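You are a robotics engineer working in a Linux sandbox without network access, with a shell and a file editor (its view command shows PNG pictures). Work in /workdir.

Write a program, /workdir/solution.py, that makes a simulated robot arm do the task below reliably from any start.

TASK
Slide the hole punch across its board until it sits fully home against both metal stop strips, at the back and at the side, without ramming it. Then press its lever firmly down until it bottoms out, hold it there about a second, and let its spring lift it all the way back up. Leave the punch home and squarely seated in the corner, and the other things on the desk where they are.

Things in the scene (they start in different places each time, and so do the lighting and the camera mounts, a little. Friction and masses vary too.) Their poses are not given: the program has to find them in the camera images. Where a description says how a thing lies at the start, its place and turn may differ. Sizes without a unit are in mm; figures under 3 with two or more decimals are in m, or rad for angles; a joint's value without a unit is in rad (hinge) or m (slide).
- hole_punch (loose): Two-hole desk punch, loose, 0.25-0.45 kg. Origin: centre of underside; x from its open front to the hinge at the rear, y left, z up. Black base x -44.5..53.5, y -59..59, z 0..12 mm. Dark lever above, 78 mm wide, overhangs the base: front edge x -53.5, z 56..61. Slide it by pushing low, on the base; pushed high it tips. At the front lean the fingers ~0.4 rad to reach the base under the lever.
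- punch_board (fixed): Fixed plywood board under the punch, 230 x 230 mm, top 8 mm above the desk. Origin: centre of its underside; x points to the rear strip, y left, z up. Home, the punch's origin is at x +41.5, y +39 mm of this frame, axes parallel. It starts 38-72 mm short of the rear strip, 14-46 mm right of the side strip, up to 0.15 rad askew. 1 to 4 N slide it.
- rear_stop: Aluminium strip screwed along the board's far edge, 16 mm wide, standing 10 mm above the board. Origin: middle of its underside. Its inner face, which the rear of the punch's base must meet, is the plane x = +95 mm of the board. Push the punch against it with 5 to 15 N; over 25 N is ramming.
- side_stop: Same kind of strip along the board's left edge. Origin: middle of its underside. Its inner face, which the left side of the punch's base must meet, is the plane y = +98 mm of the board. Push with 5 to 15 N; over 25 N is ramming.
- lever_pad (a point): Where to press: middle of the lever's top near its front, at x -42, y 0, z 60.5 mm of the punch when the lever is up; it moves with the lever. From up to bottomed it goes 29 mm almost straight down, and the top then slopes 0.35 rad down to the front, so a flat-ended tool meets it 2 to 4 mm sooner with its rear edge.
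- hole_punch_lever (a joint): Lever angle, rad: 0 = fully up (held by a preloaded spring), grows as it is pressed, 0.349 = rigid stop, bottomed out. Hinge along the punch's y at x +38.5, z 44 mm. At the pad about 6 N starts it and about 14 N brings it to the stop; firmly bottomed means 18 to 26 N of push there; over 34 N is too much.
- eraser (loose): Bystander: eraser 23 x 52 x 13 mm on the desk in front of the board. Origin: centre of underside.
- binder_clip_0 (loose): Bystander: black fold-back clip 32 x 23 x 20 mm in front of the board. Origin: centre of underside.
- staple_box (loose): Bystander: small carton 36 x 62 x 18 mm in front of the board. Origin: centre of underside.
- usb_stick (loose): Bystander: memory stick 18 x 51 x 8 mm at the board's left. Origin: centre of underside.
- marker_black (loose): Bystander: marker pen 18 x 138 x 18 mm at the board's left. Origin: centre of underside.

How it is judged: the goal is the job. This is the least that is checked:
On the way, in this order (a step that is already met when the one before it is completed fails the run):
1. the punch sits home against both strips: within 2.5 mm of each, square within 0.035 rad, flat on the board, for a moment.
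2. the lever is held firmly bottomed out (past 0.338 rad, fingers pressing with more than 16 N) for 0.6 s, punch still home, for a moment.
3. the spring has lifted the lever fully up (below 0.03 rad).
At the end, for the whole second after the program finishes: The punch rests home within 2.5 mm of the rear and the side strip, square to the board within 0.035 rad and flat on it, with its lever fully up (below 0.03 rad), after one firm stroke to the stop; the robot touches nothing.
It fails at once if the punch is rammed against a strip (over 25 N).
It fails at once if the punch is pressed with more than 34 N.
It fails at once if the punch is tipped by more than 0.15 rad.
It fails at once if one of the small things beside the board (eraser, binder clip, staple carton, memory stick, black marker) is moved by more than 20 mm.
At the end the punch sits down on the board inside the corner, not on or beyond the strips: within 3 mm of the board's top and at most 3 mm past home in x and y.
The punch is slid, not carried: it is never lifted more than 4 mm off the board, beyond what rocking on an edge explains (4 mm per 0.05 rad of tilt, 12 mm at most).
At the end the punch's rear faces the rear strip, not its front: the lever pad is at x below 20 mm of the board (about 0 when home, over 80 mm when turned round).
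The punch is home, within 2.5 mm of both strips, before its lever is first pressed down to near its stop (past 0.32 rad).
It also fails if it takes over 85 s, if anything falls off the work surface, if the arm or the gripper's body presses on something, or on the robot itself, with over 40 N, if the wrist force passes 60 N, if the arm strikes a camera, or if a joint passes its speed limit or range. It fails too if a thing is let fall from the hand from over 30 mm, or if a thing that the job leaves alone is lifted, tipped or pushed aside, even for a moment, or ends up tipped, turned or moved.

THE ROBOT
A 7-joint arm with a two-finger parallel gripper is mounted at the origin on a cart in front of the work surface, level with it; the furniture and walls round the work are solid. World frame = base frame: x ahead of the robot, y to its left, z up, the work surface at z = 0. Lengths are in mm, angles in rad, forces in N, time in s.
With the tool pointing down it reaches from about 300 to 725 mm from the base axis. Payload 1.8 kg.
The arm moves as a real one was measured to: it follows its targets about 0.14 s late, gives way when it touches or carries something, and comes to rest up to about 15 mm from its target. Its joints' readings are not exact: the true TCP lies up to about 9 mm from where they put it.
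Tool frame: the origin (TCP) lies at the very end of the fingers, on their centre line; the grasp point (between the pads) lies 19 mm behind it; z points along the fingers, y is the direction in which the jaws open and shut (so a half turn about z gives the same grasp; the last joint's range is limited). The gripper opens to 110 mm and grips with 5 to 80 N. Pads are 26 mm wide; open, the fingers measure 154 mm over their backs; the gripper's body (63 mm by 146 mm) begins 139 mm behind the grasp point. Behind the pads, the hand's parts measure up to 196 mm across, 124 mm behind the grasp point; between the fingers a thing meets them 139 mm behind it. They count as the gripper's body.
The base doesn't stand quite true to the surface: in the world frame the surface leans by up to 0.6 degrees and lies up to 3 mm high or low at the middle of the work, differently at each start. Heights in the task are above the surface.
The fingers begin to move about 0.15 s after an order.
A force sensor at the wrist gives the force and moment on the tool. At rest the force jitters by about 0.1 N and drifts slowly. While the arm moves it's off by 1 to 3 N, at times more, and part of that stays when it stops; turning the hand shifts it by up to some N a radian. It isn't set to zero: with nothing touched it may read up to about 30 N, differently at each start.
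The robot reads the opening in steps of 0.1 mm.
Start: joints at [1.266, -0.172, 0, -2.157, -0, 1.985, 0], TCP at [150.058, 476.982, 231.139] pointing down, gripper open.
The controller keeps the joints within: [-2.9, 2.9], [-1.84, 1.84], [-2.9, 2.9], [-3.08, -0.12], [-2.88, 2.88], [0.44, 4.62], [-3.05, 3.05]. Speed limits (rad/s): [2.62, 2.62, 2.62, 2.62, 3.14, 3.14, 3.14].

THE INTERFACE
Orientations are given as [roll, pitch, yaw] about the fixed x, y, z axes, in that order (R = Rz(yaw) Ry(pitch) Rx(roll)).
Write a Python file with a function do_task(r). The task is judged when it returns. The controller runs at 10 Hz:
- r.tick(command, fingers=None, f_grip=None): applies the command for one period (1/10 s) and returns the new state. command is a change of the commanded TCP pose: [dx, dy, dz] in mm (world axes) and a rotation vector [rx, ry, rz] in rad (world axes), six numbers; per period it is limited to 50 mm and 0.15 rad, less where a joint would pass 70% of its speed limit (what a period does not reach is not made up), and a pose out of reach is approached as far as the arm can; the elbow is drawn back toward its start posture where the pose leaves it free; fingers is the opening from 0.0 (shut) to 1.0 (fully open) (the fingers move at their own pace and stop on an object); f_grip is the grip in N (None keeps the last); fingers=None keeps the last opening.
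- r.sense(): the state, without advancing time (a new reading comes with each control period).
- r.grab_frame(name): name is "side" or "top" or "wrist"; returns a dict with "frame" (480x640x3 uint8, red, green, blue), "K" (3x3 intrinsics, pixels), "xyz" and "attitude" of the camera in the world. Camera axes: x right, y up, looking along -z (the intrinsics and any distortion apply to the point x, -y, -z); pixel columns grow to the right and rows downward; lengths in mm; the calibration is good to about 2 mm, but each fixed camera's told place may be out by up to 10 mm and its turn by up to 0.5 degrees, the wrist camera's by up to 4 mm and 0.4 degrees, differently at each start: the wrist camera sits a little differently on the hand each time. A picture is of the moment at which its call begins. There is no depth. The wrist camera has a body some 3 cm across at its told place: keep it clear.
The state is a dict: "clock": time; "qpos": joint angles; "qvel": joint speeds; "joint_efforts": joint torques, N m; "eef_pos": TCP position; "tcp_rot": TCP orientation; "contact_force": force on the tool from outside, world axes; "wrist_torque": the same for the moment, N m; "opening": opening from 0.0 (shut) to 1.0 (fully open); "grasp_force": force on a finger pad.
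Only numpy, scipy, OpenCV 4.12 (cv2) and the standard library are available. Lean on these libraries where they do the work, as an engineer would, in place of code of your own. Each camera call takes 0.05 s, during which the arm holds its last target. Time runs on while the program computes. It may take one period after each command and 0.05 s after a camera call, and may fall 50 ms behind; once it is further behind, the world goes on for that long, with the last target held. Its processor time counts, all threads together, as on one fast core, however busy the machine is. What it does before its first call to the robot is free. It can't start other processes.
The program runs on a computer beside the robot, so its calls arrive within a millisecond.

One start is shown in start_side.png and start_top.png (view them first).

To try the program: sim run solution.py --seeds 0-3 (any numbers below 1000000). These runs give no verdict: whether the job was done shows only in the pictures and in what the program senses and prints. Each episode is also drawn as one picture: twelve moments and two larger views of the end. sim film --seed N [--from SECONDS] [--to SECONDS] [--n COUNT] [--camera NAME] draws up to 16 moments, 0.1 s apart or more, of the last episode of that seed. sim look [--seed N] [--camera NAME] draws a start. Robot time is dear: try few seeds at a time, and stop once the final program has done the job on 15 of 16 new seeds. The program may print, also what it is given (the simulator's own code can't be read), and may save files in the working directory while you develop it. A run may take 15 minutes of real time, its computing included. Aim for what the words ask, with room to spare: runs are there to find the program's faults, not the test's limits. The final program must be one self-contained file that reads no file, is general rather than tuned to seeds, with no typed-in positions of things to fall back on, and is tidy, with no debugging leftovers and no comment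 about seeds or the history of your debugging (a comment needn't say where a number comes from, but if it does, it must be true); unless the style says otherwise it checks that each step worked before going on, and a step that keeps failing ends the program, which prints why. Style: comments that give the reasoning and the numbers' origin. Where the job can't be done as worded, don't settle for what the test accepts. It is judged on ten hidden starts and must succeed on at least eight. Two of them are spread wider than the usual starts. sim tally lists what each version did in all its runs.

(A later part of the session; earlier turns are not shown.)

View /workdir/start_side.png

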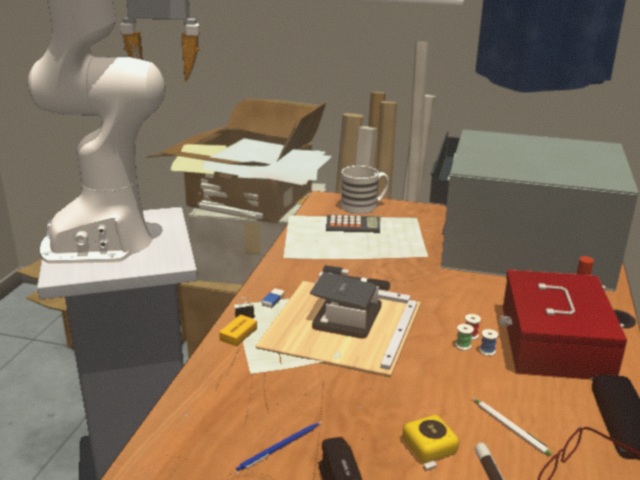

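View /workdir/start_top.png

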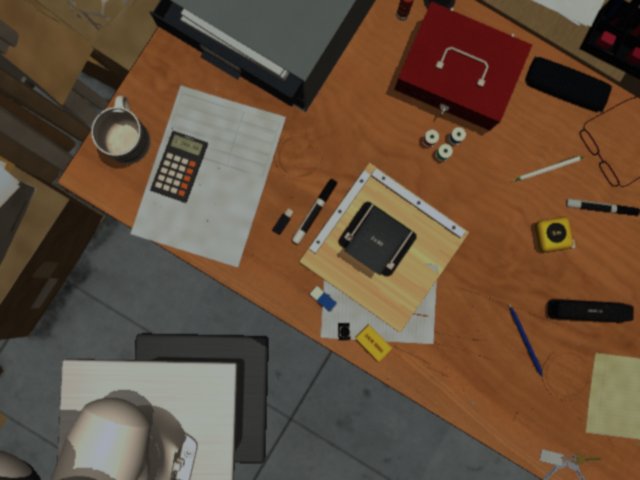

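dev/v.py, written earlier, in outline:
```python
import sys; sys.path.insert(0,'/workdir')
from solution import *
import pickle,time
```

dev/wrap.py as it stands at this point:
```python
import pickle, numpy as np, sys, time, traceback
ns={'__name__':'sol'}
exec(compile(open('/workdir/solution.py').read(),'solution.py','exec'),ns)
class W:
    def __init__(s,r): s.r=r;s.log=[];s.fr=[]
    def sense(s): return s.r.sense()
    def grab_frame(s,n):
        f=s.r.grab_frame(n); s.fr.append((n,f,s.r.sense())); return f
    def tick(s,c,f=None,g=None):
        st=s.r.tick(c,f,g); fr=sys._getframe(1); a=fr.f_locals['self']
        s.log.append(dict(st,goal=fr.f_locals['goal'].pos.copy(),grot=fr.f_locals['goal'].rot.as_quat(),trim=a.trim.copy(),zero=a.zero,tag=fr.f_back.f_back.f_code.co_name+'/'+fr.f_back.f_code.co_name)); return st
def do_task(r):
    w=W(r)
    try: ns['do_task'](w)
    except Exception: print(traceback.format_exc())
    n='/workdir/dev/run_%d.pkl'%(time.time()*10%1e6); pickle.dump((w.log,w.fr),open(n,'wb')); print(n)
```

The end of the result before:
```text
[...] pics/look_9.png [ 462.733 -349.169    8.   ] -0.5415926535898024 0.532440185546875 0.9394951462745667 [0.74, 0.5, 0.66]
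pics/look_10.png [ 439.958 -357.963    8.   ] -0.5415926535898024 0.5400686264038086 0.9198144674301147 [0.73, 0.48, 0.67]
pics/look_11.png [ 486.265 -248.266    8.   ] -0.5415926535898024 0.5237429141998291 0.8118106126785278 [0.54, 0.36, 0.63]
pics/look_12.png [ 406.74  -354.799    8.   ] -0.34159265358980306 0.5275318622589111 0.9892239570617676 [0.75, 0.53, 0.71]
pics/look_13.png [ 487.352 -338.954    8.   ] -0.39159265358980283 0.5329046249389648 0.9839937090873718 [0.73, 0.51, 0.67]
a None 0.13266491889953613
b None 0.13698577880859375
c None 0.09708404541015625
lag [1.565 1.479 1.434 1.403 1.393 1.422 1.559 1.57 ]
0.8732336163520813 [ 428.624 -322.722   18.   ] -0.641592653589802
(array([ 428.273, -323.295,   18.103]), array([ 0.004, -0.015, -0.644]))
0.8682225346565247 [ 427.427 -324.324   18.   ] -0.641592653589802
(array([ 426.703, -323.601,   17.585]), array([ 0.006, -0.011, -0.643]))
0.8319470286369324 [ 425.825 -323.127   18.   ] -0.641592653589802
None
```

```bash
cd /workdir; cat > dev/pl.py <<'E'
from v import *
import glob,os
fn=sys.argv[1] if len(sys.argv)>1 else max(glob.glob('/workdir/dev/run_*.pkl'),key=os.path.getmtime)
log,fr=pickle.load(open(fn,'rb'))
out=[];b=None;pu=START
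for n,f,s in fr[1:]:
    p=Picture(f)
    if n=='top': b=board_from_overhead(p);continue
    p.hide_fingers(Pose(s['eef_pos'],Rotation.from_euler('xyz',s['tcp_rot'])))
    m=measure(p,b,pu);im=f['frame'].copy()
    if m:
        b,q=m;pu=np.r_[HOME[0],q[1]];print(b.pos,b.yaw,q)
    out.append(im)
while len(out)%2: out.append(0*out[0])
cv2.imwrite('/workdir/dev/m.png',np.vstack([np.hstack(out[i:i+2]) for i in range(0,len(out),2)])[...,::-1])
if len(sys.argv)<3:
  for l in log:
    if 'swing' in l['tag'] or 'look' in l['tag']: continue
    p=b.local(l['eef_pos'])
    if p[2]>75: continue
    e=(Rotation.from_euler('xyz',l['tcp_rot'])*Rotation.from_quat(l['grot']).inv()).as_rotvec()
    print('%.1f'%l['clock'],l['tag'][-12:],p.round(1),b.local(l['goal']).round(1),'F',b.rot.inv().apply(l['contact_force']-l['zero']).round(1),(b.rot.inv().apply(e)*1000).round())
E
sim run dev/wrap.py --seeds 0; python3 dev/pl.py | tr -s ' '
```

View /workdir/dev/m.png

```text
seed 0: ran (49.65 s, 0.55 s of it while the program computed)
  peaks (forces smoothed over 0.04 s; joint_speed as a share of its limit): {'wrist_N': 23.21, 'joint_speed': 0.46}
  printed:
    4.9 s: gap 44.5 mm at the rear, 17.4 mm at the side, 0.067 rad askew
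    17.7 s: pushed to the rear strip with 11.2 N, -4.3 mm short of the camera's estimate
    22.4 s: gap 0.1 mm at the rear, 19.1 mm at the side, 0.004 rad askew
    33.4 s: pushed to the side strip with 11.4 N, -4.0 mm short of the camera's estimate
    36.8 s: gap 0.2 mm at the rear, 0.2 mm at the side, -0.001 rad askew
    46.5 s: held the lever 28.4 mm down with 21.5 N; it followed the fingers 27.4 mm back up
    48.2 s: gap 0.2 mm at the rear, 0.2 mm at the side, 0.002 rad askew
    Done: the punch is home, pressed once, and its lever is up.
    /workdir/dev/run_150238.pkl
seed 0 drawn, picture: /workdir/pics/film_3_0.png
1 run
[ 428.494 -322.284 17.149] -0.6403953841344447 [-2.985 21.597 0.067]
[ 429.552 -326.643 16.961] -0.6415909560898204 [41.401 19.947 0.004]
[ 429.574 -326.604 16.5 ] -0.6415112137035557 [41.339 38.872 0.001]
[ 429.596 -326.619 16.813] -0.6415620610206789 [41.34 38.755 0.004]
5.6 push/glide [-71.7 22.6 73.1] [-82.3 21.4 82.1] F [-0. -0.3 -0.6] [ 6. 32. 16.]
5.7 push/glide [-78.4 25.3 68.8] [-82.3 21.4 73. ] F [ 0.7 -0.7 0.4] [10. 25. 18.]
5.8 push/glide [-79.2 25.1 66.7] [-82.3 21.4 59.8] F [ 1.8 -0.6 0.7] [11. 14. 17.]
5.9 push/glide [-79.1 24.1 64.1] [-82.3 21.4 45.1] F [ 2.3 -1.6 1.8] [13. 1. 14.]
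6.0 push/glide [-80. 23.5 57.8] [-82.3 21.4 31.9] F [1.9 0.2 2. ] [ 15. -10. 12.]
6.1 push/glide [-81.6 23.1 47.3] [-82.3 21.4 22.8] F [ 1.3 -0.2 1.2] [ 13. -15. 12.]
6.2 push/glide [-83.2 22.5 35.7] [-82.3 21.4 19.6] F [ 1.1 -1.1 0.3] [ 10. -13. 13.]
6.3 push/settle [-84.2 21.8 26.7] [-82.3 21.4 19.6] F [ 1.5 -2.1 -0.2] [ 5. -8. 15.]
6.4 push/settle [-85.1 21.4 21.5] [-82.3 21.4 19.6] F [ 1.4 -1. -0.7] [ 2. -4. 16.]
6.5 push/settle [-85.6 21.2 19.6] [-82.3 21.4 19.6] F [ 1.2 -1. 0.1] [-0. -2. 16.]
6.6 push/settle [-85.6 21. 19.6] [-82.3 21.4 19.6] F [ 1.6 -1.1 0.3] [-0. -2. 14.]
6.7 push/settle [-85.2 21. 19.9] [-82.3 21.4 19.6] F [ 1.8 -0.5 0.5] [-0. -3. 10.]
6.8 push/settle [-84.4 21.2 20.5] [-82.3 21.4 19.6] F [ 1.3 -1. 0.3] [ 0. -4. 6.]
6.9 push/settle [-83.4 21.4 21.1] [-82.3 21.4 19.6] F [ 1.2 -1.1 1. ] [ 1. -5. 3.]
7.0 push/settle [-82.5 21.6 21.4] [-82.3 21.4 19.6] F [ 1.2 -0.7 0.4] [ 1. -6. 1.]
7.1 push/settle [-81.9 21.6 21.2] [-82.3 21.4 19.6] F [ 1.3 -0.6 0.5] [ 1. -6. -1.]
7.2 down/advance [-81.6 21.6 20.6] [-82.3 21.4 18.1] F [ 0. 0.1 -0.2] [ 1. -5. -2.]
7.3 down/advance [-81.7 21.5 19.5] [-82.3 21.4 16.6] F [ 0.3 0. -0.4] [ 1. -2. -4.]
7.4 down/advance [-82.3 21.4 18. ] [-82.3 21.4 15.1] F [0.2 0.1 0.3] [ 0. 1. -6.]
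7.5 down/advance [-82.9 21.5 16.4] [-82.3 21.4 13.6] F [ 0.3 -0. -0.1] [ 0. 4. -7.]
7.6 down/advance [-83. 21.6 14.9] [-82.3 21.4 12.1] F [ 0.2 0.1 -0.4] [ 0. 5. -8.]
7.7 down/advance [-82.7 21.8 13.6] [-82.3 21.4 10.6] F [ 0.1 0.1 -0.4] [ 1. 4. -10.]
7.8 down/advance [-82.3 21.9 12.1] [-82.3 21.4 9.1] F [ 0.2 0.6 -0.2] [ 1. 3. -11.]
7.9 down/advance [-81.9 22.1 10.6] [-82.3 21.4 7.6] F [-0. 0.4 0. ] [ 2. 2. -13.]
8.0 down/advance [-81.6 22.2 9.1] [-82.3 21.4 6.1] F [ 0. -0.2 -0.2] [ 2. 1. -12.]
8.1 down/advance [-81.4 22.1 7.6] [-82.3 21.4 4.6] F [0.3 0.4 0.1] [ 2. 1. -9.]
8.2 down/advance [-81.2 21.8 6.1] [-82.3 21.4 3.1] F [-0.1 -0. -0.1] [ 1. 1. -6.]
8.3 down/advance [-81.1 21.5 4.7] [-82.3 21.4 1.6] F [ 0.6 0.1 -0.1] [ 0. 0. -4.]
8.4 down/advance [-81. 21.2 3.3] [-82.3 21.4 0.1] F [ 0.4 -0.3 0.1] [-0. 0. -2.]
8.5 down/advance [-81. 21.1 1.9] [-82.3 21.4 -1.4] F [ 0.3 0.2 -0.2] [-0. 0. -0.]
8.6 down/advance [-80.9 21.2 0.6] [-82.3 21.4 -2.9] F [ 0.2 -0.2 0.6] [-1. -0. 1.]
8.7 down/advance [-80.6 21.2 -0.1] [-82.3 21.4 -4.4] F [-1.4 -0.3 3.4] [-0. -1. 1.]
8.8 down/advance [-80.5 21.2 -0.1] [-82.3 21.4 -5.9] F [-1.7 -0.2 3.7] [-0. -1. 1.]
8.9 down/advance [-80.5 21.2 -0.2] [-82.3 21.4 -7.4] F [-2.2 -0.5 4.3] [-0. -1. 1.]
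9.0 push/glide [-80.4 21.2 -0.4] [-82.3 21.4 -6.5] F [-2.8 -0.5 5.7] [-0. -1. 1.]
9.1 push/glide [-80.4 21.2 -0.4] [-82.3 21.4 -4.2] F [-3. -0.3 5.7] [-0. -1. 1.]
9.2 push/glide [-80.4 21.2 -0.4] [-82.3 21.4 -1.2] F [-2.8 -0.4 5.5] [-1. -1. 1.]
9.3 push/glide [-80.4 21.2 -0.4] [-82.3 21.4 1.2] F [-2.7 -0.4 5.5] [-1. -2. 1.]
9.4 push/glide [-80.4 21.2 -0.4] [-82.3 21.4 2.1] F [-2.6 -0.3 5.5] [-1. -2. 1.]
9.5 push/settle [-80.4 21.2 -0.4] [-82.3 21.4 2.1] F [-2.9 -0.5 5.4] [-1. -2. 1.]
9.6 push/settle [-80.4 21.2 -0.3] [-82.3 21.4 2.1] F [-2.7 -0.4 5.6] [-1. -2. 0.]
9.7 push/settle [-80.4 21.2 -0.3] [-82.3 21.4 2.1] F [-2.7 -0.6 5.4] [-1. -2. -0.]
9.8 push/settle [-80.5 21.2 -0.2] [-82.3 21.4 2.1] F [-2.3 -0.4 4.4] [-0. -1. -1.]
9.9 push/settle [-80.5 21.2 -0.1] [-82.3 21.4 2.1] F [-1.8 -0.4 3.4] [-0. -1. -1.]
10.0 push/settle [-80.6 21.2 0. ] [-82.3 21.4 2.1] F [-1. -0.5 2.9] [-0. -1. -1.]
10.1 push/settle [-80.7 21.2 0.2] [-82.3 21.4 2.1] F [-0.7 -0.6 2.5] [-0. -1. -1.]
10.2 push/settle [-80.8 21.2 0.3] [-82.3 21.4 2.1] F [-0.4 -0.5 1.8] [-0. -0. -1.]
10.3 push/settle [-80.8 21.2 0.5] [-82.3 21.4 2.1] F [ 0.1 -0.6 1.5] [-0. -0. -1.]
10.4 push/settle [-80.9 21.2 0.6] [-82.3 21.4 2.1] F [ 0. -0.4 0.9] [-0. 0. -1.]
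10.5 push/settle [-81. 21.3 0.8] [-82.3 21.4 2.1] F [ 0.4 -0.2 0.7] [-0. 1. -1.]
10.6 push/settle [-81.1 21.4 0.9] [-82.3 21.4 2.1] F [ 0.7 -0.1 0.5] [-0. 1. -0.]
10.7 push/settle [-81.2 21.5 1.1] [-82.3 21.4 2.1] F [ 0.7 -0. 0.1] [-0. 1. -0.]
10.8 push/settle [-81.4 21.7 1.2] [-82.3 21.4 2.1] F [ 0.3 -0.4 -0.2] [-0. 2. -0.]
10.9 push/settle [-81.5 21.8 1.3] [-82.3 21.4 2.1] F [ 0.4 0.1 -0. ] [-0. 2. 0.]
11.0 push/settle [-81.7 21.9 1.5] [-82.3 21.4 2.1] F [ 0.5 0.2 -0.4] [-0. 2. 0.]
11.1 push/settle [-81.9 21.8 1.6] [-82.3 21.4 2.1] F [ 0.5 -0.2 -0.3] [-0. 2. 0.]
11.2 push/settle [-82.3 21.7 1.7] [-82.3 21.4 2.1] F [ 0.1 0. -0.5] [0. 2. 0.]
11.3 push/settle [-82.6 21.5 1.8] [-82.3 21.4 2.1] F [ 0.2 -0.3 -0.2] [0. 2. 0.]
11.4 push/settle [-82.8 21.4 1.9] [-82.3 21.4 2.1] F [ 0.2 -0.2 -0.3] [0. 2. 0.]
11.5 push/advance [-82.8 21.3 2.1] [-80.1 21.4 2.1] F [-0.1 0.2 -0.3] [0. 2. 0.]
11.6 push/advance [-82.8 21.3 2.1] [-77.9 21.4 2.1] F [-0.1 0.1 -0.1] [ 0. 1. -0.]
11.7 push/advance [-82.8 21.3 2.1] [-75.7 21.4 2.1] F [-0.1 0. -0.3] [ 1. 1. -0.]
11.8 push/advance [-82.8 21.3 2.1] [-73.5 21.4 2.1] F [0. 0.3 0.1] [ 1. 2. -0.]
11.9 push/advance [-82.6 21.3 2.2] [-71.3 21.4 2.1] F [ 0.2 0.2 -0.3] [ 1. 1. -0.]
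12.0 push/advance [-81.5 21.4 2.9] [-69.1 21.4 2.1] F [ 0.2 0. -0.4] [ 1. -1. 0.]
12.1 push/advance [-79.6 21.4 4.1] [-66.9 21.4 2.1] F [-0.1 0.1 -0.4] [ 1. -4. 0.]
12.2 push/advance [-77.4 21.5 5.6] [-64.7 21.4 2.1] F [0.3 0. 0.5] [ 1. -7. 0.]
12.3 push/advance [-75.3 21.5 6.9] [-62.5 21.4 2.1] F [-0.5 0.2 -0.2] [ 1. -10. 0.]
12.4 push/advance [-73.8 21.4 8. ] [-60.3 21.4 2.1] F [-0.7 0.1 -0.2] [ 1. -10. 0.]
12.5 push/advance [-72.2 21.3 8.6] [-58.1 21.4 2.1] F [-0.4 0.6 0.2] [ 1. -10. 0.]
12.6 push/advance [-70.5 21.3 8.2] [-55.9 21.4 2.1] F [-0.2 0.8 0.5] [ 0. -8. -0.]
12.7 push/advance [-68.5 21.2 6.8] [-53.7 21.4 2.1] F [ 0.1 -0.3 0.1] [-0. -6. -0.]
12.8 push/advance [-66.4 21.2 4.8] [-51.5 21.4 2.1] F [-0.5 0.3 0.1] [-1. -3. -0.]
12.9 push/advance [-64.3 21.1 2.7] [-49.3 21.4 2.1] F [-0.2 0.2 -0.2] [-1. 0. -0.]
13.0 push/advance [-62.3 21.1 1. ] [-47.1 21.4 2.1] F [-0.7 -0.1 0.9] [-1. 3. 0.]
13.1 push/advance [-61.7 21.2 -0.2] [-44.9 21.4 2.1] F [-4.1 0.3 4.8] [-2. 7. 1.]
13.2 push/advance [-61.2 21.2 0.3] [-42.7 21.4 2.1] F [-2.7 0.2 2.4] [-2. 10. 2.]
13.3 push/advance [-59.4 21.4 1. ] [-40.5 21.4 2.1] F [-0.9 0.4 -0.2] [-1. 8. 2.]
13.4 push/advance [-57.3 21.7 1. ] [-38.3 21.4 2.1] F [-1.2 0.5 0.1] [-1. 7. 1.]
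13.5 push/advance [-55.1 21.9 0.9] [-36.1 21.4 2.1] F [-2. 0.4 0.5] [-1. 6. 1.]
13.6 push/advance [-53.1 21.8 1. ] [-33.9 21.4 2.1] F [-1.7 0.4 0.1] [-0. 5. -0.]
13.7 push/advance [-51.2 21.5 1.1] [-31.7 21.4 2.1] F [-1.3 0.4 0. ] [-0. 4. -1.]
13.8 push/advance [-49.2 21.3 1.1] [-29.5 21.4 2.1] F [-1.3 -0.3 0.4] [-0. 3. -1.]
13.9 push/advance [-47.1 21.1 1.2] [-27.3 21.4 2.1] F [-1.6 -0.2 0.2] [-0. 2. -1.]
14.0 push/advance [-44.9 20.9 1.3] [-25.1 21.4 2.1] F [-1.7 0.5 0.3] [-0. 1. -1.]
14.1 push/advance [-42.5 20.9 1.4] [-22.9 21.4 2.1] F [-1.7 0.3 0.4] [-0. -0. -1.]
14.2 push/advance [-40.1 20.8 1.6] [-20.7 21.4 2.1] F [-1.2 0.4 -0.4] [-0. -2. -1.]
14.3 push/advance [-37.5 20.9 1.7] [-18.5 21.4 2.1] F [-1.2 0.5 -0.4] [-0. -3. -1.]
14.4 push/advance [-35. 21. 1.8] [-16.3 21.4 2.1] F [-0.4 -0.1 -0.7] [-0. -4. -1.]
14.5 push/advance [-32.7 21.1 1.9] [-14.1 21.4 2.1] F [-1.2 0.6 -0.2] [-0. -4. -1.]
14.6 push/advance [-30.6 21.2 1.9] [-11.9 21.4 2.1] F [-1.3 0.4 -0.5] [-0. -3. -0.]
14.7 push/advance [-28.3 21.2 2. ] [-9.7 21.4 2.1] F [-1. 0.2 -0.8] [-1. -2. -0.]
14.8 push/advance [-26.1 21.3 2.1] [-8.3 21.4 2.1] F [-1. 0.1 -0.3] [-1. -1. -0.]
14.9 push/advance [-24.1 21.3 2.1] [-6.9 21.4 2.1] F [-1.1 -0.3 -0.7] [-1. -0. -0.]
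15.0 push/advance [-22.5 21.4 2. ] [-5.5 21.4 2.1] F [-1.2 -0.1 -0.6] [-1. -0. 0.]
15.1 push/advance [-21. 21.4 2. ] [-4.1 21.4 2.1] F [-1.4 0.5 0. ] [-1. 0. 0.]
15.2 push/advance [-19.7 21.4 2.1] [-2.7 21.4 2.1] F [-1. -0.1 -0.4] [-0. 0. 0.]
15.3 push/advance [-18.4 21.4 2.1] [-1.3 21.4 2.1] F [-1.1 0.1 -0.6] [-0. 0. 0.]
15.4 push/advance [-17. 21.4 2.1] [ 0.1 21.5 2.1] F [-1. 0.1 -0.2] [-0. 0. 0.]
15.5 push/advance [-16.1 21.4 1.9] [ 1.5 21.5 2.1] F [-1.9 0.2 0.5] [-0. 1. -0.]
15.6 push/advance [-15.9 21.5 1.7] [ 2.9 21.5 2.1] F [-2.6 -0.1 1.2] [-0. 4. -0.]
15.7 push/advance [-15.9 21.5 1.8] [ 4.3 21.5 2.1] F [-3.1 0.3 0.9] [-0. 6. -1.]
15.8 push/advance [-15.7 21.6 1.8] [ 5.7 21.5 2.1] F [-3.9 0.5 1.3] [-0. 7. -1.]
15.9 push/advance [-15.6 21.6 1.7] [ 7.1 21.5 2.1] F [-4.4 0.4 1.8] [-0. 7. -1.]
16.0 push/advance [-15.6 21.6 1.8] [ 8.5 21.5 2.1] F [-4.9 0.5 2.1] [-0. 8. -0.]
16.1 push/advance [-15.5 21.5 1.7] [ 9.9 21.5 2.1] F [-5.4 0.6 2.7] [-0. 8. -0.]
16.2 push/advance [-15.4 21.6 1.7] [11.3 21.5 2.1] F [-6.1 0.3 2.7] [ 0. 8. -0.]
16.3 push/advance [-15.4 21.6 1.7] [12.7 21.5 2.1] F [-6.5 0.4 3. ] [ 0. 8. -0.]
16.4 push/advance [-15.3 21.5 1.7] [14.1 21.5 2.1] F [-7.4 0.2 3.4] [ 0. 8. -0.]
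16.5 push/advance [-15.2 21.5 1.6] [15.5 21.5 2.1] F [-7.9 0.5 3.8] [ 0. 8. -0.]
16.6 push/advance [-15.1 21.5 1.6] [16.9 21.5 2.1] F [-8.4 0.4 4.3] [ 0. 8. -0.]
16.7 push/advance [-15.1 21.6 1.6] [18.3 21.5 2.1] F [-9. 0.5 4.4] [ 0. 8. -0.]
16.8 push/advance [-15. 21.5 1.6] [19.7 21.5 2.1] F [-9.5 0.6 5. ] [ 0. 8. -0.]
16.9 push/advance [-14.9 21.5 1.6] [21. 21.5 2.1] F [-10.1 0.7 5.1] [0. 8. 0.]
17.0 push/advance [-14.9 21.6 1.6] [22.1 21.5 2.1] F [-10.4 0.4 5.4] [0. 8. 0.]
17.1 push/advance [-14.9 21.5 1.6] [23. 21.5 2.1] F [-10.8 0.7 5.5] [0. 8. 0.]
17.2 push/advance [-14.8 21.5 1.5] [23.8 21.5 2.1] F [-10.8 0.4 5.6] [0. 8. 0.]
17.3 push/advance [-14.8 21.5 1.6] [24.6 21.5 2.1] F [-11.1 0.3 5.6] [0. 8. 0.]
17.4 push/advance [-14.8 21.5 1.6] [25.2 21.5 2.1] F [-11.4 0.3 5.8] [0. 8. 0.]
17.5 run/push [-14.8 21.5 1.6] [25.2 21.5 2.1] F [-11.3 0.3 5.7] [0. 8. 0.]
17.6 run/push [-14.8 21.5 1.6] [25.2 21.5 2.1] F [-11.1 0.3 5.5] [0. 8. 0.]
17.7 run/push [-14.8 21.5 1.6] [25.2 21.5 2.1] F [-11.2 0.6 5.6] [0. 8. 0.]
17.8 push/glide [-14.7 21.5 1.6] [24.3 21.5 2.1] F [-11.7 0.7 5.6] [0. 8. 0.]
17.9 push/glide [-14.7 21.5 1.6] [21.6 21.5 2.1] F [-11.8 0.5 5.6] [0. 8. 0.]
18.0 push/glide [-14.7 21.6 1.5] [17.2 21.5 2.1] F [-11.9 0.5 6.2] [0. 7. 0.]
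18.1 push/glide [-14.9 21.6 1. ] [11.4 21.5 2.1] F [-10.6 -0. 6.4] [0. 3. 0.]
18.2 push/glide [-15. 21.6 0.4] [ 4.6 21.5 2.1] F [-10.5 -0.4 8.7] [ 1. -5. -0.]
18.3 push/glide [-15.3 21.6 0.3] [-2.9 21.4 2.1] F [-6.5 0.1 6.5] [ 2. -14. -0.]
18.4 push/glide [-15.6 21.6 0.4] [-10.6 21.4 2.1] F [-3.6 -0. 4.1] [ 3. -24. -0.]
18.5 push/glide [-15.9 21.6 0.6] [-18.1 21.4 2.1] F [-1. -0.6 2.6] [ 3. -35. -0.]
18.6 push/glide [-16.8 21.7 1.2] [-25. 21.4 2.1] F [ 0.2 -0.1 1.5] [ 4. -45. -0.]
18.7 push/glide [-19.8 21.7 1.2] [-30.7 21.4 2.1] F [1.6 0.3 1.1] [ 5. -50. -0.]
18.8 push/glide [-24.4 21.7 1.3] [-35.1 21.4 2.1] F [0.5 0.8 1.5] [ 5. -52. -0.]
18.9 push/glide [-29.6 21.7 1.3] [-37.9 21.4 2.1] F [0.6 0.4 0.9] [ 6. -51. -0.]
19.0 push/glide [-33.9 21.6 1.4] [-38.8 21.4 2.1] F [ 0.4 -0.8 0.5] [ 6. -45. -0.]
19.1 push/glide [-38. 21.6 1.4] [-39.3 21.4 10.2] F [ 0.6 -0.1 0.3] [ 5. -32. 0.]
19.2 push/glide [-43.9 21.5 3.4] [-40.5 21.4 31.4] F [-0.8 -0.5 -0.6] [ 4. -12. 0.]
19.3 push/glide [-47.5 21.6 13.5] [-42.1 21.4 57.7] F [-1.4 -0.6 -1.9] [3. 8. 1.]
19.4 push/glide [-47. 21.7 34.2] [-43.3 21.4 79. ] F [ 0.6 -0.4 -3.3] [ 2. 16. 1.]
19.5 push/glide [-45.2 21.7 60.1] [-43.8 21.4 87.1] F [0.5 0.5 0.9] [ 2. 11. 0.]
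23.2 push/glide [ 55.4 -71.6 72.9] [ 46.1 -68.2 72.3] F [-2.6 0.7 -0.4] [ 3. 24. -2.]
23.3 push/glide [ 54.7 -71.5 68.7] [ 46.1 -68.2 58.6] F [-1.3 1.2 0.4] [ 2. 19. -2.]
23.4 push/glide [ 54.2 -70.7 62.5] [ 46.1 -68.2 43.4] F [-1. 1.4 1. ] [-1. 11. -1.]
23.5 push/glide [ 51.4 -69.4 53.7] [ 46.1 -68.2 29.8] F [-1.6 2.3 -0.7] [-3. 6. -0.]
23.6 push/glide [ 48. -68.6 42.7] [ 46.1 -68.2 20.3] F [-0.9 2.2 0.4] [-4. 5. 1.]
23.7 push/glide [ 45.7 -68.5 31.8] [ 46.1 -68.2 16.9] F [-1.8 1.1 -0. ] [-6. 7. 2.]
23.8 push/settle [ 44.6 -68.7 23.8] [ 46.1 -68.2 16.9] F [-0.4 2. -0.5] [-6. 9. 2.]
23.9 push/settle [ 44.7 -68.9 20.1] [ 46.1 -68.2 16.9] F [-0.8 1.1 -0.8] [-6. 10. 2.]
24.0 push/settle [ 45.5 -69.1 19.5] [ 46.1 -68.2 16.9] F [-1.8 1.5 -0.6] [-6. 8. 2.]
24.1 push/settle [ 46.7 -69.4 19.8] [ 46.1 -68.2 16.9] F [-1.1 1.4 -0.3] [-5. 4. 2.]
24.2 push/settle [ 47.5 -69.6 19.8] [ 46.1 -68.2 16.9] F [-0.9 1.4 0.4] [-5. 2. 2.]
24.3 push/settle [ 47.7 -69.7 19.4] [ 46.1 -68.2 16.9] F [-1.1 1.1 0.4] [-4. -0. 2.]
24.4 push/settle [ 47.3 -69.5 18.6] [ 46.1 -68.2 16.9] F [-1. 1. 0.3] [-3. -1. 2.]
24.5 push/settle [ 46.7 -69.2 17.7] [ 46.1 -68.2 16.9] F [-1.2 0.7 0.2] [-3. -0. 1.]
24.6 push/settle [ 46.1 -68.8 17. ] [ 46.1 -68.2 16.9] F [-1.1 1.4 0.1] [-2. -0. 2.]
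24.7 push/settle [ 45.8 -68.4 16.6] [ 46.1 -68.2 16.9] F [-2. 0.9 -0.1] [-1. 0. 2.]
24.8 down/advance [ 45.7 -68.2 16.4] [ 46.1 -68.2 15.4] F [-0.1 0.2 -0.4] [-0. 0. 2.]
24.9 down/advance [ 45.7 -68. 16.1] [ 46.1 -68.2 13.9] F [-0.2 0.2 -0.2] [-0. -1. 1.]
25.0 down/advance [ 45.6 -68. 15.3] [ 46.1 -68.2 12.4] F [ 0.3 0.2 -0.5] [ 0. -1. 1.]
25.1 down/advance [ 45.6 -67.9 14. ] [ 46.1 -68.2 10.9] F [ 0.1 -0.1 -0.3] [ 1. -1. 1.]
25.2 down/advance [ 45.6 -67.9 12.4] [ 46.1 -68.2 9.4] F [ 0.7 0. -0.2] [ 1. -1. 1.]
25.3 down/advance [ 45.6 -67.9 10.7] [ 46.1 -68.2 7.9] F [-0.2 -0. -0. ] [ 1. -1. 1.]
25.4 down/advance [ 45.7 -67.8 9. ] [ 46.1 -68.2 6.4] F [ 0.1 0.1 -0.7] [ 1. -0. 1.]
25.5 down/advance [ 45.8 -67.8 7.4] [ 46.1 -68.2 4.9] F [ 0.5 0.1 -0.6] [ 1. -0. 0.]
25.6 down/advance [ 45.9 -67.8 5.9] [ 46.1 -68.2 3.4] F [ 0.2 -0.2 -0.1] [ 2. -0. 0.]
25.7 down/advance [ 46. -67.7 4.4] [ 46.1 -68.2 1.9] F [-0.3 -0.2 0.1] [ 2. -0. 0.]
25.8 down/advance [ 46.2 -67.7 2.9] [ 46.1 -68.2 0.4] F [-0. -0.1 -0.2] [ 2. -0. -0.]
25.9 down/advance [ 46.3 -67.7 1.5] [ 46.1 -68.2 -1.1] F [ 0.1 0.1 -0.1] [ 2. -0. -0.]
26.0 down/advance [ 46.4 -67.7 0. ] [ 46.1 -68.2 -2.6] F [-0.1 -0.1 -0. ] [ 2. -0. -0.]
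26.1 down/advance [ 46.5 -67.7 -1.5] [ 46.1 -68.2 -4.1] F [0.3 0.2 0.8] [ 2. -0. -0.]
26.2 down/advance [ 46.6 -67.7 -1.9] [ 46.1 -68.2 -5.6] F [-1. 0.2 3.4] [ 2. -1. -1.]
26.3 down/advance [ 46.6 -67.7 -1.9] [ 46.1 -68.2 -7.1] F [-1.1 0. 3. ] [ 2. -1. -1.]
26.4 down/advance [ 46.6 -67.7 -1.9] [ 46.1 -68.2 -8.6] F [-0.9 0. 3.1] [ 3. -1. -1.]
26.5 down/advance [ 46.6 -67.7 -2. ] [ 46.1 -68.2 -10.1] F [-1.4 0.3 4.3] [ 3. -1. -1.]
26.6 push/glide [ 46.6 -67.7 -2.1] [ 46.1 -68.2 -8.9] F [-1.2 -0. 4.9] [ 3. -1. -1.]
26.7 push/glide [ 46.6 -67.7 -2.1] [ 46.1 -68.2 -5.7] F [-1.4 0.1 4.9] [ 3. -1. -1.]
26.8 push/glide [ 46.6 -67.7 -2.1] [ 46.1 -68.2 -1.7] F [-1.5 -0.1 4.8] [ 3. -1. -1.]
26.9 push/glide [ 46.6 -67.8 -2. ] [ 46.1 -68.2 1.5] F [-1.7 0.2 4. ] [ 2. -1. 1.]
27.0 push/glide [ 46.7 -67.8 -1.9] [ 46.1 -68.2 2.7] F [-1.2 0. 2.9] [ 1. -2. 2.]
27.1 push/settle [ 46.7 -67.8 -1.8] [ 46.1 -68.2 2.7] F [-1.2 0.3 2.5] [ 1. -2. 3.]
27.2 push/settle [ 46.7 -67.8 -1.8] [ 46.1 -68.2 2.7] F [-1.3 0.4 2.2] [ 0. -2. 3.]
27.3 push/settle [ 46.8 -67.9 -1.6] [ 46.1 -68.2 2.7] F [-0.8 0.8 1.6] [ 0. -2. 4.]
27.4 push/settle [ 46.8 -67.9 -1.5] [ 46.1 -68.2 2.7] F [-0.5 0.5 0.7] [ 0. -2. 4.]
27.5 push/settle [ 46.9 -68. -1.3] [ 46.1 -68.2 2.7] F [-0.1 0.5 0.1] [ 0. -2. 4.]
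27.6 push/settle [ 47.1 -68.3 -1. ] [ 46.1 -68.2 2.7] F [ 0.2 0.2 -0. ] [-0. -3. 4.]
27.7 push/settle [ 47.3 -68.6 -0.5] [ 46.1 -68.2 2.7] F [-0.2 0.2 -0.6] [-1. -4. 4.]
27.8 push/settle [ 47.6 -68.9 0.3] [ 46.1 -68.2 2.7] F [ 0. 0.1 -0.3] [-1. -5. 4.]
27.9 push/settle [ 47.5 -68.9 1.2] [ 46.1 -68.2 2.7] F [ 0.2 -0.2 -0.4] [-1. -5. 4.]
28.0 push/settle [ 47.1 -68.7 2.1] [ 46.1 -68.2 2.7] F [ 0.2 0.4 -0.3] [-0. -4. 4.]
28.1 push/settle [ 46.7 -68.5 2.9] [ 46.1 -68.2 2.7] F [ 0. 0.6 -0.3] [ 0. -3. 4.]
28.2 push/settle [ 46.4 -68.2 3.3] [ 46.1 -68.2 2.7] F [-0.1 0.1 -0.3] [ 1. -2. 5.]
28.3 push/settle [ 46.2 -68.1 3.4] [ 46.1 -68.2 2.7] F [ 0.2 0.1 -0.2] [ 1. -1. 5.]
28.4 push/settle [ 46. -68.1 3.4] [ 46.1 -68.2 2.7] F [ 0.1 0. -0.3] [ 1. -1. 5.]
28.5 push/advance [ 45.9 -67.9 3.4] [ 46.3 -66. 2.7] F [ 0.1 -0.4 -0.2] [ 1. -0. 5.]
28.6 push/advance [ 46. -67.1 3.3] [ 46.4 -63.8 2.7] F [ 0.1 -0.1 -0.5] [ 1. -0. 4.]
28.7 push/advance [ 46.2 -65.3 3.4] [ 46.5 -61.6 2.7] F [-0.3 -0.1 0.2] [1. 0. 2.]
28.8 push/advance [ 46.5 -63.1 3.4] [ 46.6 -59.4 2.7] F [ 0.1 -0.9 -0.4] [2. 0. 1.]
28.9 push/advance [ 46.7 -60.9 3.4] [ 46.7 -57.2 2.7] F [ 0.3 -0.1 0. ] [2. 1. 0.]
29.0 push/advance [ 46.9 -58.9 3.4] [ 46.8 -55. 2.7] F [-0.2 0.5 0.4] [ 2. 1. -0.]
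29.1 push/advance [ 47.1 -57.1 3.4] [ 46.9 -52.8 2.7] F [0.6 0.1 0.1] [ 3. 1. -1.]
29.2 push/advance [ 47.3 -55.2 3.4] [ 47. -50.6 2.7] F [ 0.3 -1. -0.2] [ 3. 1. -1.]
29.3 push/advance [ 47.4 -53.4 3.4] [ 47.1 -48.4 2.7] F [ 0.6 -0.3 0.5] [ 3. 2. -1.]
29.4 push/advance [ 47.6 -51.5 3.4] [ 47.2 -46.2 2.7] F [ 0.1 -0.2 0.4] [ 3. 2. -1.]
29.5 push/advance [ 47.8 -49.7 3.4] [ 47.4 -44. 2.7] F [-0.7 0.2 -0.5] [ 3. 2. -1.]
29.6 push/advance [ 47.8 -48.5 3.4] [ 47.5 -41.8 2.7] F [-0.6 -1.2 -0.2] [ 1. 3. -1.]
29.7 push/advance [ 47.8 -48. 3.3] [ 47.6 -39.6 2.7] F [-0.3 -1.5 0.5] [-1. 3. -1.]
29.8 push/advance [ 47.9 -47. 3.3] [ 47.7 -37.4 2.7] F [-0.7 -1.1 0.5] [-2. 3. -1.]
29.9 push/advance [ 48. -45.3 3.3] [ 47.8 -35.2 2.7] F [-0.4 -1.1 -0.1] [-2. 4. -0.]
30.0 push/advance [ 48. -43.1 3.2] [ 47.9 -33. 2.7] F [-0.6 -1.6 0.6] [-2. 4. 0.]
30.1 push/advance [ 48.1 -40.8 3.1] [ 48. -30.8 2.7] F [-0.6 -1.6 1.1] [-1. 4. 1.]
30.2 push/advance [ 48.1 -38.5 3. ] [ 48.1 -29.4 2.7] F [-0. -1.2 0.4] [-1. 5. 1.]
30.3 push/advance [ 48.2 -36.7 2.9] [ 48.2 -28. 2.7] F [-0.1 -1.5 0.5] [-1. 5. 1.]
30.4 push/advance [ 48.3 -35.4 2.6] [ 48.2 -26.6 2.7] F [-0. -1.4 0.3] [-1. 4. 1.]
30.5 push/advance [ 48.4 -34.3 2.2] [ 48.3 -25.2 2.7] F [-0. -1.7 0.8] [-1. 3. 1.]
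30.6 push/advance [ 48.5 -33.1 2. ] [ 48.4 -23.8 2.7] F [-0.1 -2.1 0.4] [-1. 2. 1.]
30.7 push/advance [ 48.5 -31.9 2. ] [ 48.4 -22.4 2.7] F [-0.6 -1.6 0.6] [-1. 1. 1.]
30.8 push/advance [ 48.5 -30.4 2. ] [ 48.4 -21. 2.7] F [ 0.1 -1.3 0.3] [-1. 0. 0.]
30.9 push/advance [ 48.4 -30. 2. ] [ 48.4 -19.6 2.7] F [-0.1 -3. 0.3] [-2. 0. -0.]
31.0 push/advance [ 48.3 -30. 2. ] [ 48.4 -18.2 2.7] F [-0. -3.2 0. ] [-2. -0. -1.]
31.1 push/advance [ 48.3 -29.9 2.1] [ 48.4 -16.8 2.7] F [-0. -3.9 0.1] [-2. -1. -2.]
31.2 push/advance [ 48.3 -29.8 2.1] [ 48.4 -15.4 2.7] F [ 0. -4.1 0.1] [-2. -1. -2.]
31.3 push/advance [ 48.3 -29.8 2.1] [ 48.4 -14. 2.7] F [-0. -4.8 -0.2] [-3. -1. -1.]
31.4 push/advance [ 48.3 -29.7 2.1] [ 48.4 -12.6 2.7] F [ 0.1 -5.4 -0.3] [-4. -1. -1.]
31.5 push/advance [ 48.3 -29.7 2.1] [ 48.4 -11.2 2.7] F [-0. -5.7 -0.5] [-4. -0. -1.]
31.6 push/advance [ 48.3 -29.6 2.1] [48.4 -9.8 2.7] F [-0.3 -6.2 -0.3] [-5. -0. -1.]
31.7 push/advance [ 48.4 -29.6 2.1] [48.4 -8.4 2.7] F [-0.1 -6.8 -0.6] [-5. -0. -1.]
31.8 push/advance [ 48.4 -29.5 2.1] [48.4 -7. 2.7] F [-0.1 -6.8 -0.5] [-5. -0. -1.]
31.9 push/advance [ 48.4 -29.5 2.2] [48.4 -5.6 2.7] F [-0.4 -7.6 -1. ] [-5. -0. -1.]
32.0 push/advance [ 48.4 -29.4 2.2] [48.4 -4.2 2.7] F [-0.4 -8.1 -0.6] [-5. -0. -1.]
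32.1 push/advance [ 48.4 -29.4 2.2] [48.4 -2.8 2.7] F [-0.4 -8.4 -0.5] [-5. -0. -1.]
32.2 push/advance [ 48.4 -29.3 2.2] [48.4 -1.4 2.7] F [-0.5 -9. -0.7] [-5. -0. -1.]
32.3 push/advance [ 48.4 -29.2 2.2] [48.4 0. 2.7] F [-0.4 -9.5 -0.9] [-5. -0. -0.]
32.4 push/advance [ 48.4 -29.2 2.2] [48.4 1.3 2.7] F [-0.3 -9.8 -0.9] [-5. -1. -0.]
32.5 push/advance [ 48.4 -29.2 2.2] [48.4 2.5 2.7] F [ -0.4 -10.1 -0.9] [-5. -1. -0.]
32.6 push/advance [ 48.4 -29.1 2.2] [48.4 3.6 2.7] F [ -0.7 -10.6 -1.2] [-5. -1. -0.]
32.7 push/advance [ 48.4 -29.1 2.2] [48.4 4.4 2.7] F [ -0.5 -10.8 -0.9] [-5. -1. -0.]
32.8 push/advance [ 48.4 -29.1 2.2] [48.4 5.2 2.7] F [ -0.5 -11.1 -1. ] [-5. -1. -0.]
32.9 push/advance [ 48.4 -29.1 2.2] [48.4 5.9 2.7] F [ -0.6 -11.3 -1.1] [-5. -1. -0.]
33.0 push/advance [ 48.4 -29. 2.2] [48.4 6.4 2.7] F [ -0.5 -11.1 -1.2] [-5. -1. -0.]
33.1 push/advance [ 48.4 -29. 2.2] [48.4 7.1 2.7] F [ -0.8 -11.4 -1.2] [-5. -1. -0.]
33.2 run/push [ 48.4 -29. 2.2] [48.4 7.1 2.7] F [ -0.5 -11.3 -1.2] [-5. -1. -0.]
33.3 run/push [ 48.4 -29. 2.2] [48.4 7.1 2.7] F [ -0.6 -11.4 -1.2] [-5. -1. -0.]
33.4 run/push [ 48.4 -29. 2.2] [48.4 7.1 2.7] F [ -0.6 -11.4 -1.1] [-5. -1. -0.]
33.5 push/glide [ 48.4 -29.1 2.2] [48.4 6.2 2.7] F [ -0.7 -11.1 -1.2] [-5. -1. -0.]
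33.6 push/glide [ 48.4 -29.2 2.2] [48.4 3.6 2.7] F [ -0.9 -10.1 -1.4] [-5. -1. -0.]
33.7 push/glide [ 48.4 -29.3 2.2] [48.4 -0.5 2.7] F [-0.7 -8.8 -1.1] [-5. -1. -1.]
33.8 push/glide [ 48.4 -29.5 2.2] [48.4 -5.9 2.7] F [-0.1 -6.7 -1.1] [-5. -1. -1.]
33.9 push/glide [ 48.4 -29.7 2.2] [ 48.4 -12.3 2.7] F [-0.4 -5. -0.8] [-4. -1. -3.]
34.0 push/glide [ 48.4 -30. 2.3] [ 48.4 -19.4 2.7] F [-0.3 -3.6 -0.9] [-1. -1. -6.]
34.1 push/glide [ 48.4 -30.3 2.4] [ 48.4 -26.6 2.7] F [ 0. -1. -0.5] [ 5. -1. -7.]
34.2 push/glide [ 48.4 -31.2 3.1] [ 48.4 -33.6 2.7] F [ 0.4 0.1 -0.2] [11. -3. -7.]
34.3 push/glide [ 48.1 -34.8 4. ] [ 48.4 -40. 2.7] F [ 0.4 0.6 -0.8] [14. -3. -7.]
34.4 push/glide [ 47.5 -40.8 4.6] [ 48.4 -45.5 2.7] F [ 0. -0.6 -0.2] [14. -4. -7.]
34.5 push/glide [ 46.7 -47.5 4.8] [ 48.4 -49.6 2.7] F [-0.6 0.5 0.4] [14. -4. -8.]
34.6 push/glide [ 45.9 -53.1 4.7] [ 48.4 -52.2 2.7] F [-0.5 -0.8 0.2] [13. -4. -9.]
34.7 push/glide [ 45.4 -56.2 4.6] [ 48.4 -53. 2.7] F [ 0.1 -0.3 0.3] [13. -3. -9.]
34.8 push/glide [ 45.3 -56.7 5. ] [ 48.4 -53.5 10.8] F [-0.3 0.5 -0.3] [13. -3. -8.]
34.9 push/glide [ 45.7 -56.3 8.2] [ 48.4 -54.8 32.1] F [-0.6 0.4 -1.7] [15. 1. -7.]
35.0 push/glide [ 47. -55.4 19.3] [ 48.4 -56.3 58.3] F [ 0.2 0.1 -3.7] [18. 5. -5.]
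35.1 push/glide [ 49.3 -54.3 40.2] [ 48.4 -57.5 79.6] F [ 2.3 -0.6 -0.4] [21. 6. -1.]
35.2 push/glide [ 51.7 -53.4 65.9] [ 48.4 -58. 87.7] F [ 0.7 -0.5 1.6] [24. 2. 2.]
39.3 ress/advance [-0.8 38.6 73.9] [ 0.3 38.8 67.7] F [-0.5 0.1 0.5] [-1. -3. -0.]
39.4 ress/advance [-1.4 38.4 72.2] [ 0.3 38.8 65.2] F [-0.1 -0.4 0.5] [-1. -3. -0.]
39.5 ress/advance [-1.6 38.3 70.2] [ 0.3 38.8 62.7] F [-0.3 -0.2 -0.1] [-1. -3. -0.]
39.6 ress/advance [-1.5 38.4 67.7] [ 0.3 38.8 60.2] F [0.4 0.4 0.6] [-1. -2. -0.]
39.7 ress/advance [-1.1 38.5 65. ] [ 0.3 38.8 57.7] F [ 0.3 -0.4 0.5] [-1. -1. -0.]
39.8 ress/advance [-0.8 38.6 62.2] [ 0.3 38.8 55.2] F [ 0.2 -0.1 -0. ] [-1. -1. -0.]
39.9 ress/advance [-0.4 38.7 59.4] [ 0.3 38.8 52.7] F [ 0.2 -0.1 0.4] [-0. -0. -0.]
40.0 ress/advance [-0.3 38.7 58.1] [ 0.3 38.8 50.2] F [-2.4 0. 6.2] [-1. 0. -0.]
40.1 ress/advance [-0.3 38.7 58.1] [ 0.3 38.8 47.7] F [-1.9 -0.2 6.1] [-1. 0. -0.]
40.2 ress/advance [-0.2 38.7 58.1] [ 0.3 38.8 45.2] F [-2.1 -0.2 6.4] [-1. 0. -0.]
40.3 ress/advance [-0.2 38.7 58. ] [ 0.3 38.8 42.7] F [-2.2 -0.2 6.7] [-1. 0. -0.]
40.4 ress/advance [-0.2 38.7 57.7] [ 0.3 38.8 40.2] F [-2.7 -0.2 7.5] [-1. 0. 0.]
40.5 ress/advance [-0.4 38.7 56.6] [ 0.3 38.8 37.7] F [-2.6 0. 8.3] [-1. 0. 0.]
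40.6 ress/advance [-0.7 38.7 54.7] [ 0.3 38.8 35.2] F [-3.3 -0.3 8.8] [-1. 1. 0.]
40.7 ress/advance [-1. 38.7 52.6] [ 0.3 38.8 32.7] F [-3.4 -0.4 9.3] [-1. 1. 0.]
40.8 ress/advance [-1.2 38.7 50.6] [ 0.3 38.8 30.2] F [-4.2 -0.2 9.6] [-1. 2. 0.]
40.9 ress/advance [-1.4 38.7 48.7] [ 0.3 38.8 27.7] F [-4.4 -0. 10. ] [-1. 3. 0.]
41.0 ress/advance [-1.5 38.7 46.9] [ 0.3 38.8 25.2] F [-4.8 -0.2 10.7] [-1. 3. 0.]
41.1 ress/advance [-1.5 38.7 45.1] [ 0.3 38.8 22.7] F [-5.2 -0. 11.2] [-1. 3. 0.]
41.2 ress/advance [-1.4 38.7 43.3] [ 0.3 38.8 20.2] F [-4.9 -0.2 11.6] [-1. 3. 0.]
41.3 ress/advance [-1.4 38.7 41.4] [ 0.3 38.8 17.7] F [-5.4 0.2 12. ] [-1. 3. 0.]
41.4 ress/advance [-1.4 38.7 39.5] [ 0.3 38.8 15.2] F [-5.4 0.4 11.9] [-1. 3. 0.]
41.5 ress/advance [-1.3 38.7 37.6] [ 0.3 38.8 12.7] F [-5.7 -0.2 13.1] [-1. 3. 0.]
41.6 ress/advance [-1.1 38.7 35.7] [ 0.3 38.8 10.2] F [-6.2 0.1 13.2] [-1. 2. 0.]
41.7 ress/advance [-1. 38.7 33.9] [ 0.3 38.8 7.7] F [-6.4 -0. 13.9] [-1. 2. 0.]
41.8 ress/advance [-0.8 38.7 32. ] [ 0.3 38.8 5.2] F [-6.6 -0.5 14.3] [-1. 2. 0.]
41.9 ress/advance [-0.5 38.8 30.2] [ 0.3 38.8 2.7] F [-6.4 -0. 15.1] [-1. 1. 0.]
42.0 ress/advance [-0.5 38.8 29.7] [ 0.3 38.8 0.2] F [-8.7 -0.1 21.2] [-1. 1. 0.]
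42.1 ress/advance [-0.5 38.7 29.7] [ 0.3 38.8 -0.1] F [-8.5 -0. 21.1] [-1. 1. 0.]
42.2 ress/advance [-0.4 38.8 29.7] [ 0.3 38.8 -0.5] F [-8.7 0.1 21.4] [-1. 1. 0.]
42.3 ress/advance [-0.5 38.7 29.7] [ 0.3 38.8 -0.7] F [-8.8 -0.1 21. ] [-1. 1. 0.]
42.4 ress/advance [-0.4 38.7 29.7] [ 0.3 38.8 -1.1] F [-8.7 0.2 21.2] [-1. 1. 0.]
42.5 ress/advance [-0.4 38.7 29.7] [ 0.3 38.8 -1.4] F [-8.9 0.1 21.1] [-1. 1. 0.]
42.6 ress/advance [-0.4 38.7 29.7] [ 0.3 38.8 -1.8] F [-9. 0.1 21.2] [-1. 1. 0.]
42.7 ress/advance [-0.4 38.7 29.7] [ 0.3 38.8 -2.1] F [-9.1 0.2 21.2] [-1. 1. 0.]
42.8 ress/advance [-0.4 38.7 29.7] [ 0.3 38.8 -2.5] F [-8.9 0.2 21.2] [-1. 1. 0.]
42.9 ress/advance [-0.4 38.7 29.7] [ 0.3 38.8 -2.8] F [-9.3 0.4 21.3] [-2. 1. 0.]
43.0 ress/advance [-0.4 38.7 29.7] [ 0.3 38.8 -3.1] F [-9.3 0.3 21.5] [-2. 1. 0.]
43.1 ress/advance [-0.4 38.7 29.7] [ 0.3 38.8 2.9] F [-9.3 0.3 21.5] [-2. 1. 0.]
43.2 ress/advance [-0.4 38.7 29.7] [ 0.3 38.8 8.9] F [-9.3 0.5 21. ] [-2. 1. 0.]
43.3 ress/advance [-0.3 38.7 30. ] [ 0.3 38.8 14.9] F [-9.3 0.6 18. ] [-2. 0. 0.]
43.4 ress/advance [-0.3 38.7 30.2] [ 0.3 38.8 20.9] F [-8.1 0.7 13.9] [-2. 0. 0.]
43.5 ress/advance [-0.3 38.7 30.5] [ 0.3 38.8 23.4] F [-7.7 0.5 13. ] [-2. 0. 0.]
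43.6 ress/advance [-0.5 38.7 31.5] [ 0.3 38.8 25.9] F [-7.4 0.5 12.6] [-2. 1. 0.]
43.7 ress/advance [-0.6 38.7 33.2] [ 0.3 38.8 28.4] F [-8.2 0.8 12.4] [-2. 1. 0.]
43.8 ress/advance [-0.8 38.7 35.3] [ 0.3 38.8 30.9] F [-7.7 0.8 12. ] [-2. 2. 1.]
43.9 ress/advance [-0.9 38.6 37.3] [ 0.3 38.8 33.4] F [-7.5 0.7 11.2] [-2. 2. 1.]
44.0 ress/advance [-1. 38.6 39.2] [ 0.3 38.8 35.9] F [-7.4 0.5 11.2] [-2. 3. 1.]
44.1 ress/advance [-0.9 38.6 40.9] [ 0.3 38.8 38.4] F [-7.8 1. 10.4] [-2. 3. 1.]
44.2 ress/advance [-0.9 38.6 42.6] [ 0.3 38.8 40.9] F [-7.4 1.3 10.1] [-3. 3. 1.]
44.3 ress/advance [-0.8 38.6 44.3] [ 0.3 38.8 43.4] F [-8.3 0.4 9.2] [-3. 3. 1.]
44.4 ress/advance [-0.6 38.5 46.1] [ 0.3 38.8 45.9] F [-8.1 1.5 9.1] [-3. 3. 1.]
44.5 ress/advance [-0.2 38.5 48. ] [ 0.3 38.8 48.4] F [-7.2 1.5 9. ] [-3. 2. 0.]
44.6 ress/advance [ 1.2 38.3 50.2] [ 0.3 38.8 50.9] F [-5.4 0.4 8.2] [-3. -1. -0.]
44.7 ress/advance [ 3.4 38. 52.6] [ 0.3 38.8 53.4] F [-5.5 0.5 7.2] [-3. -6. -1.]
44.8 ress/advance [ 5.3 37.7 55. ] [ 0.3 38.8 55.9] F [-5.2 0.6 7.1] [ -2. -10. -1.]
44.9 ress/advance [ 6.7 37.6 57.2] [ 0.3 38.8 58.4] F [-4.2 1.3 6.1] [ -2. -12. -2.]
45.0 ress/advance [ 7.8 37.4 58.8] [ 0.3 38.8 60.9] F [0.4 0.2 0.7] [ -2. -14. -2.]
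45.1 ress/advance [ 8.1 36.8 59. ] [ 0.3 38.8 63.4] F [-0.1 -0.7 0.1] [ -3. -15. -3.]
45.2 ress/advance [ 8.1 36.4 59.1] [ 0.3 38.8 65.9] F [-0.1 -0.6 -0.2] [ -3. -15. -4.]
45.3 ress/advance [ 7.6 36.3 59.2] [ 0.3 38.8 68.4] F [ 0.1 0.1 -0.4] [ -3. -12. -4.]
45.4 ress/advance [ 6.4 36.4 59.9] [ 0.3 38.8 70.9] F [ 0.1 -0.8 -0.6] [-3. -8. -4.]
45.5 ress/advance [ 5. 36.8 61.5] [ 0.3 38.8 73.4] F [ 0.1 -0.7 -0.3] [-3. -3. -3.]
45.6 ress/advance [ 3.6 37.5 63.9] [ 0.3 38.8 75.9] F [ 0. 0.2 -0.2] [-3. -1. -3.]
45.7 ress/advance [ 2.4 38.2 66.9] [ 0.3 38.8 78.4] F [-0.2 -0. 0.1] [-2. 1. -3.]
45.8 ress/advance [ 1.6 38.7 70. ] [ 0.3 38.8 80.9] F [ 0.7 -0.2 -0.1] [-2. 1. -3.]
45.9 ress/advance [ 1. 39. 72.9] [ 0.3 38.8 83.4] F [-0.5 -0.1 -0.2] [-1. 1. -3.]
```

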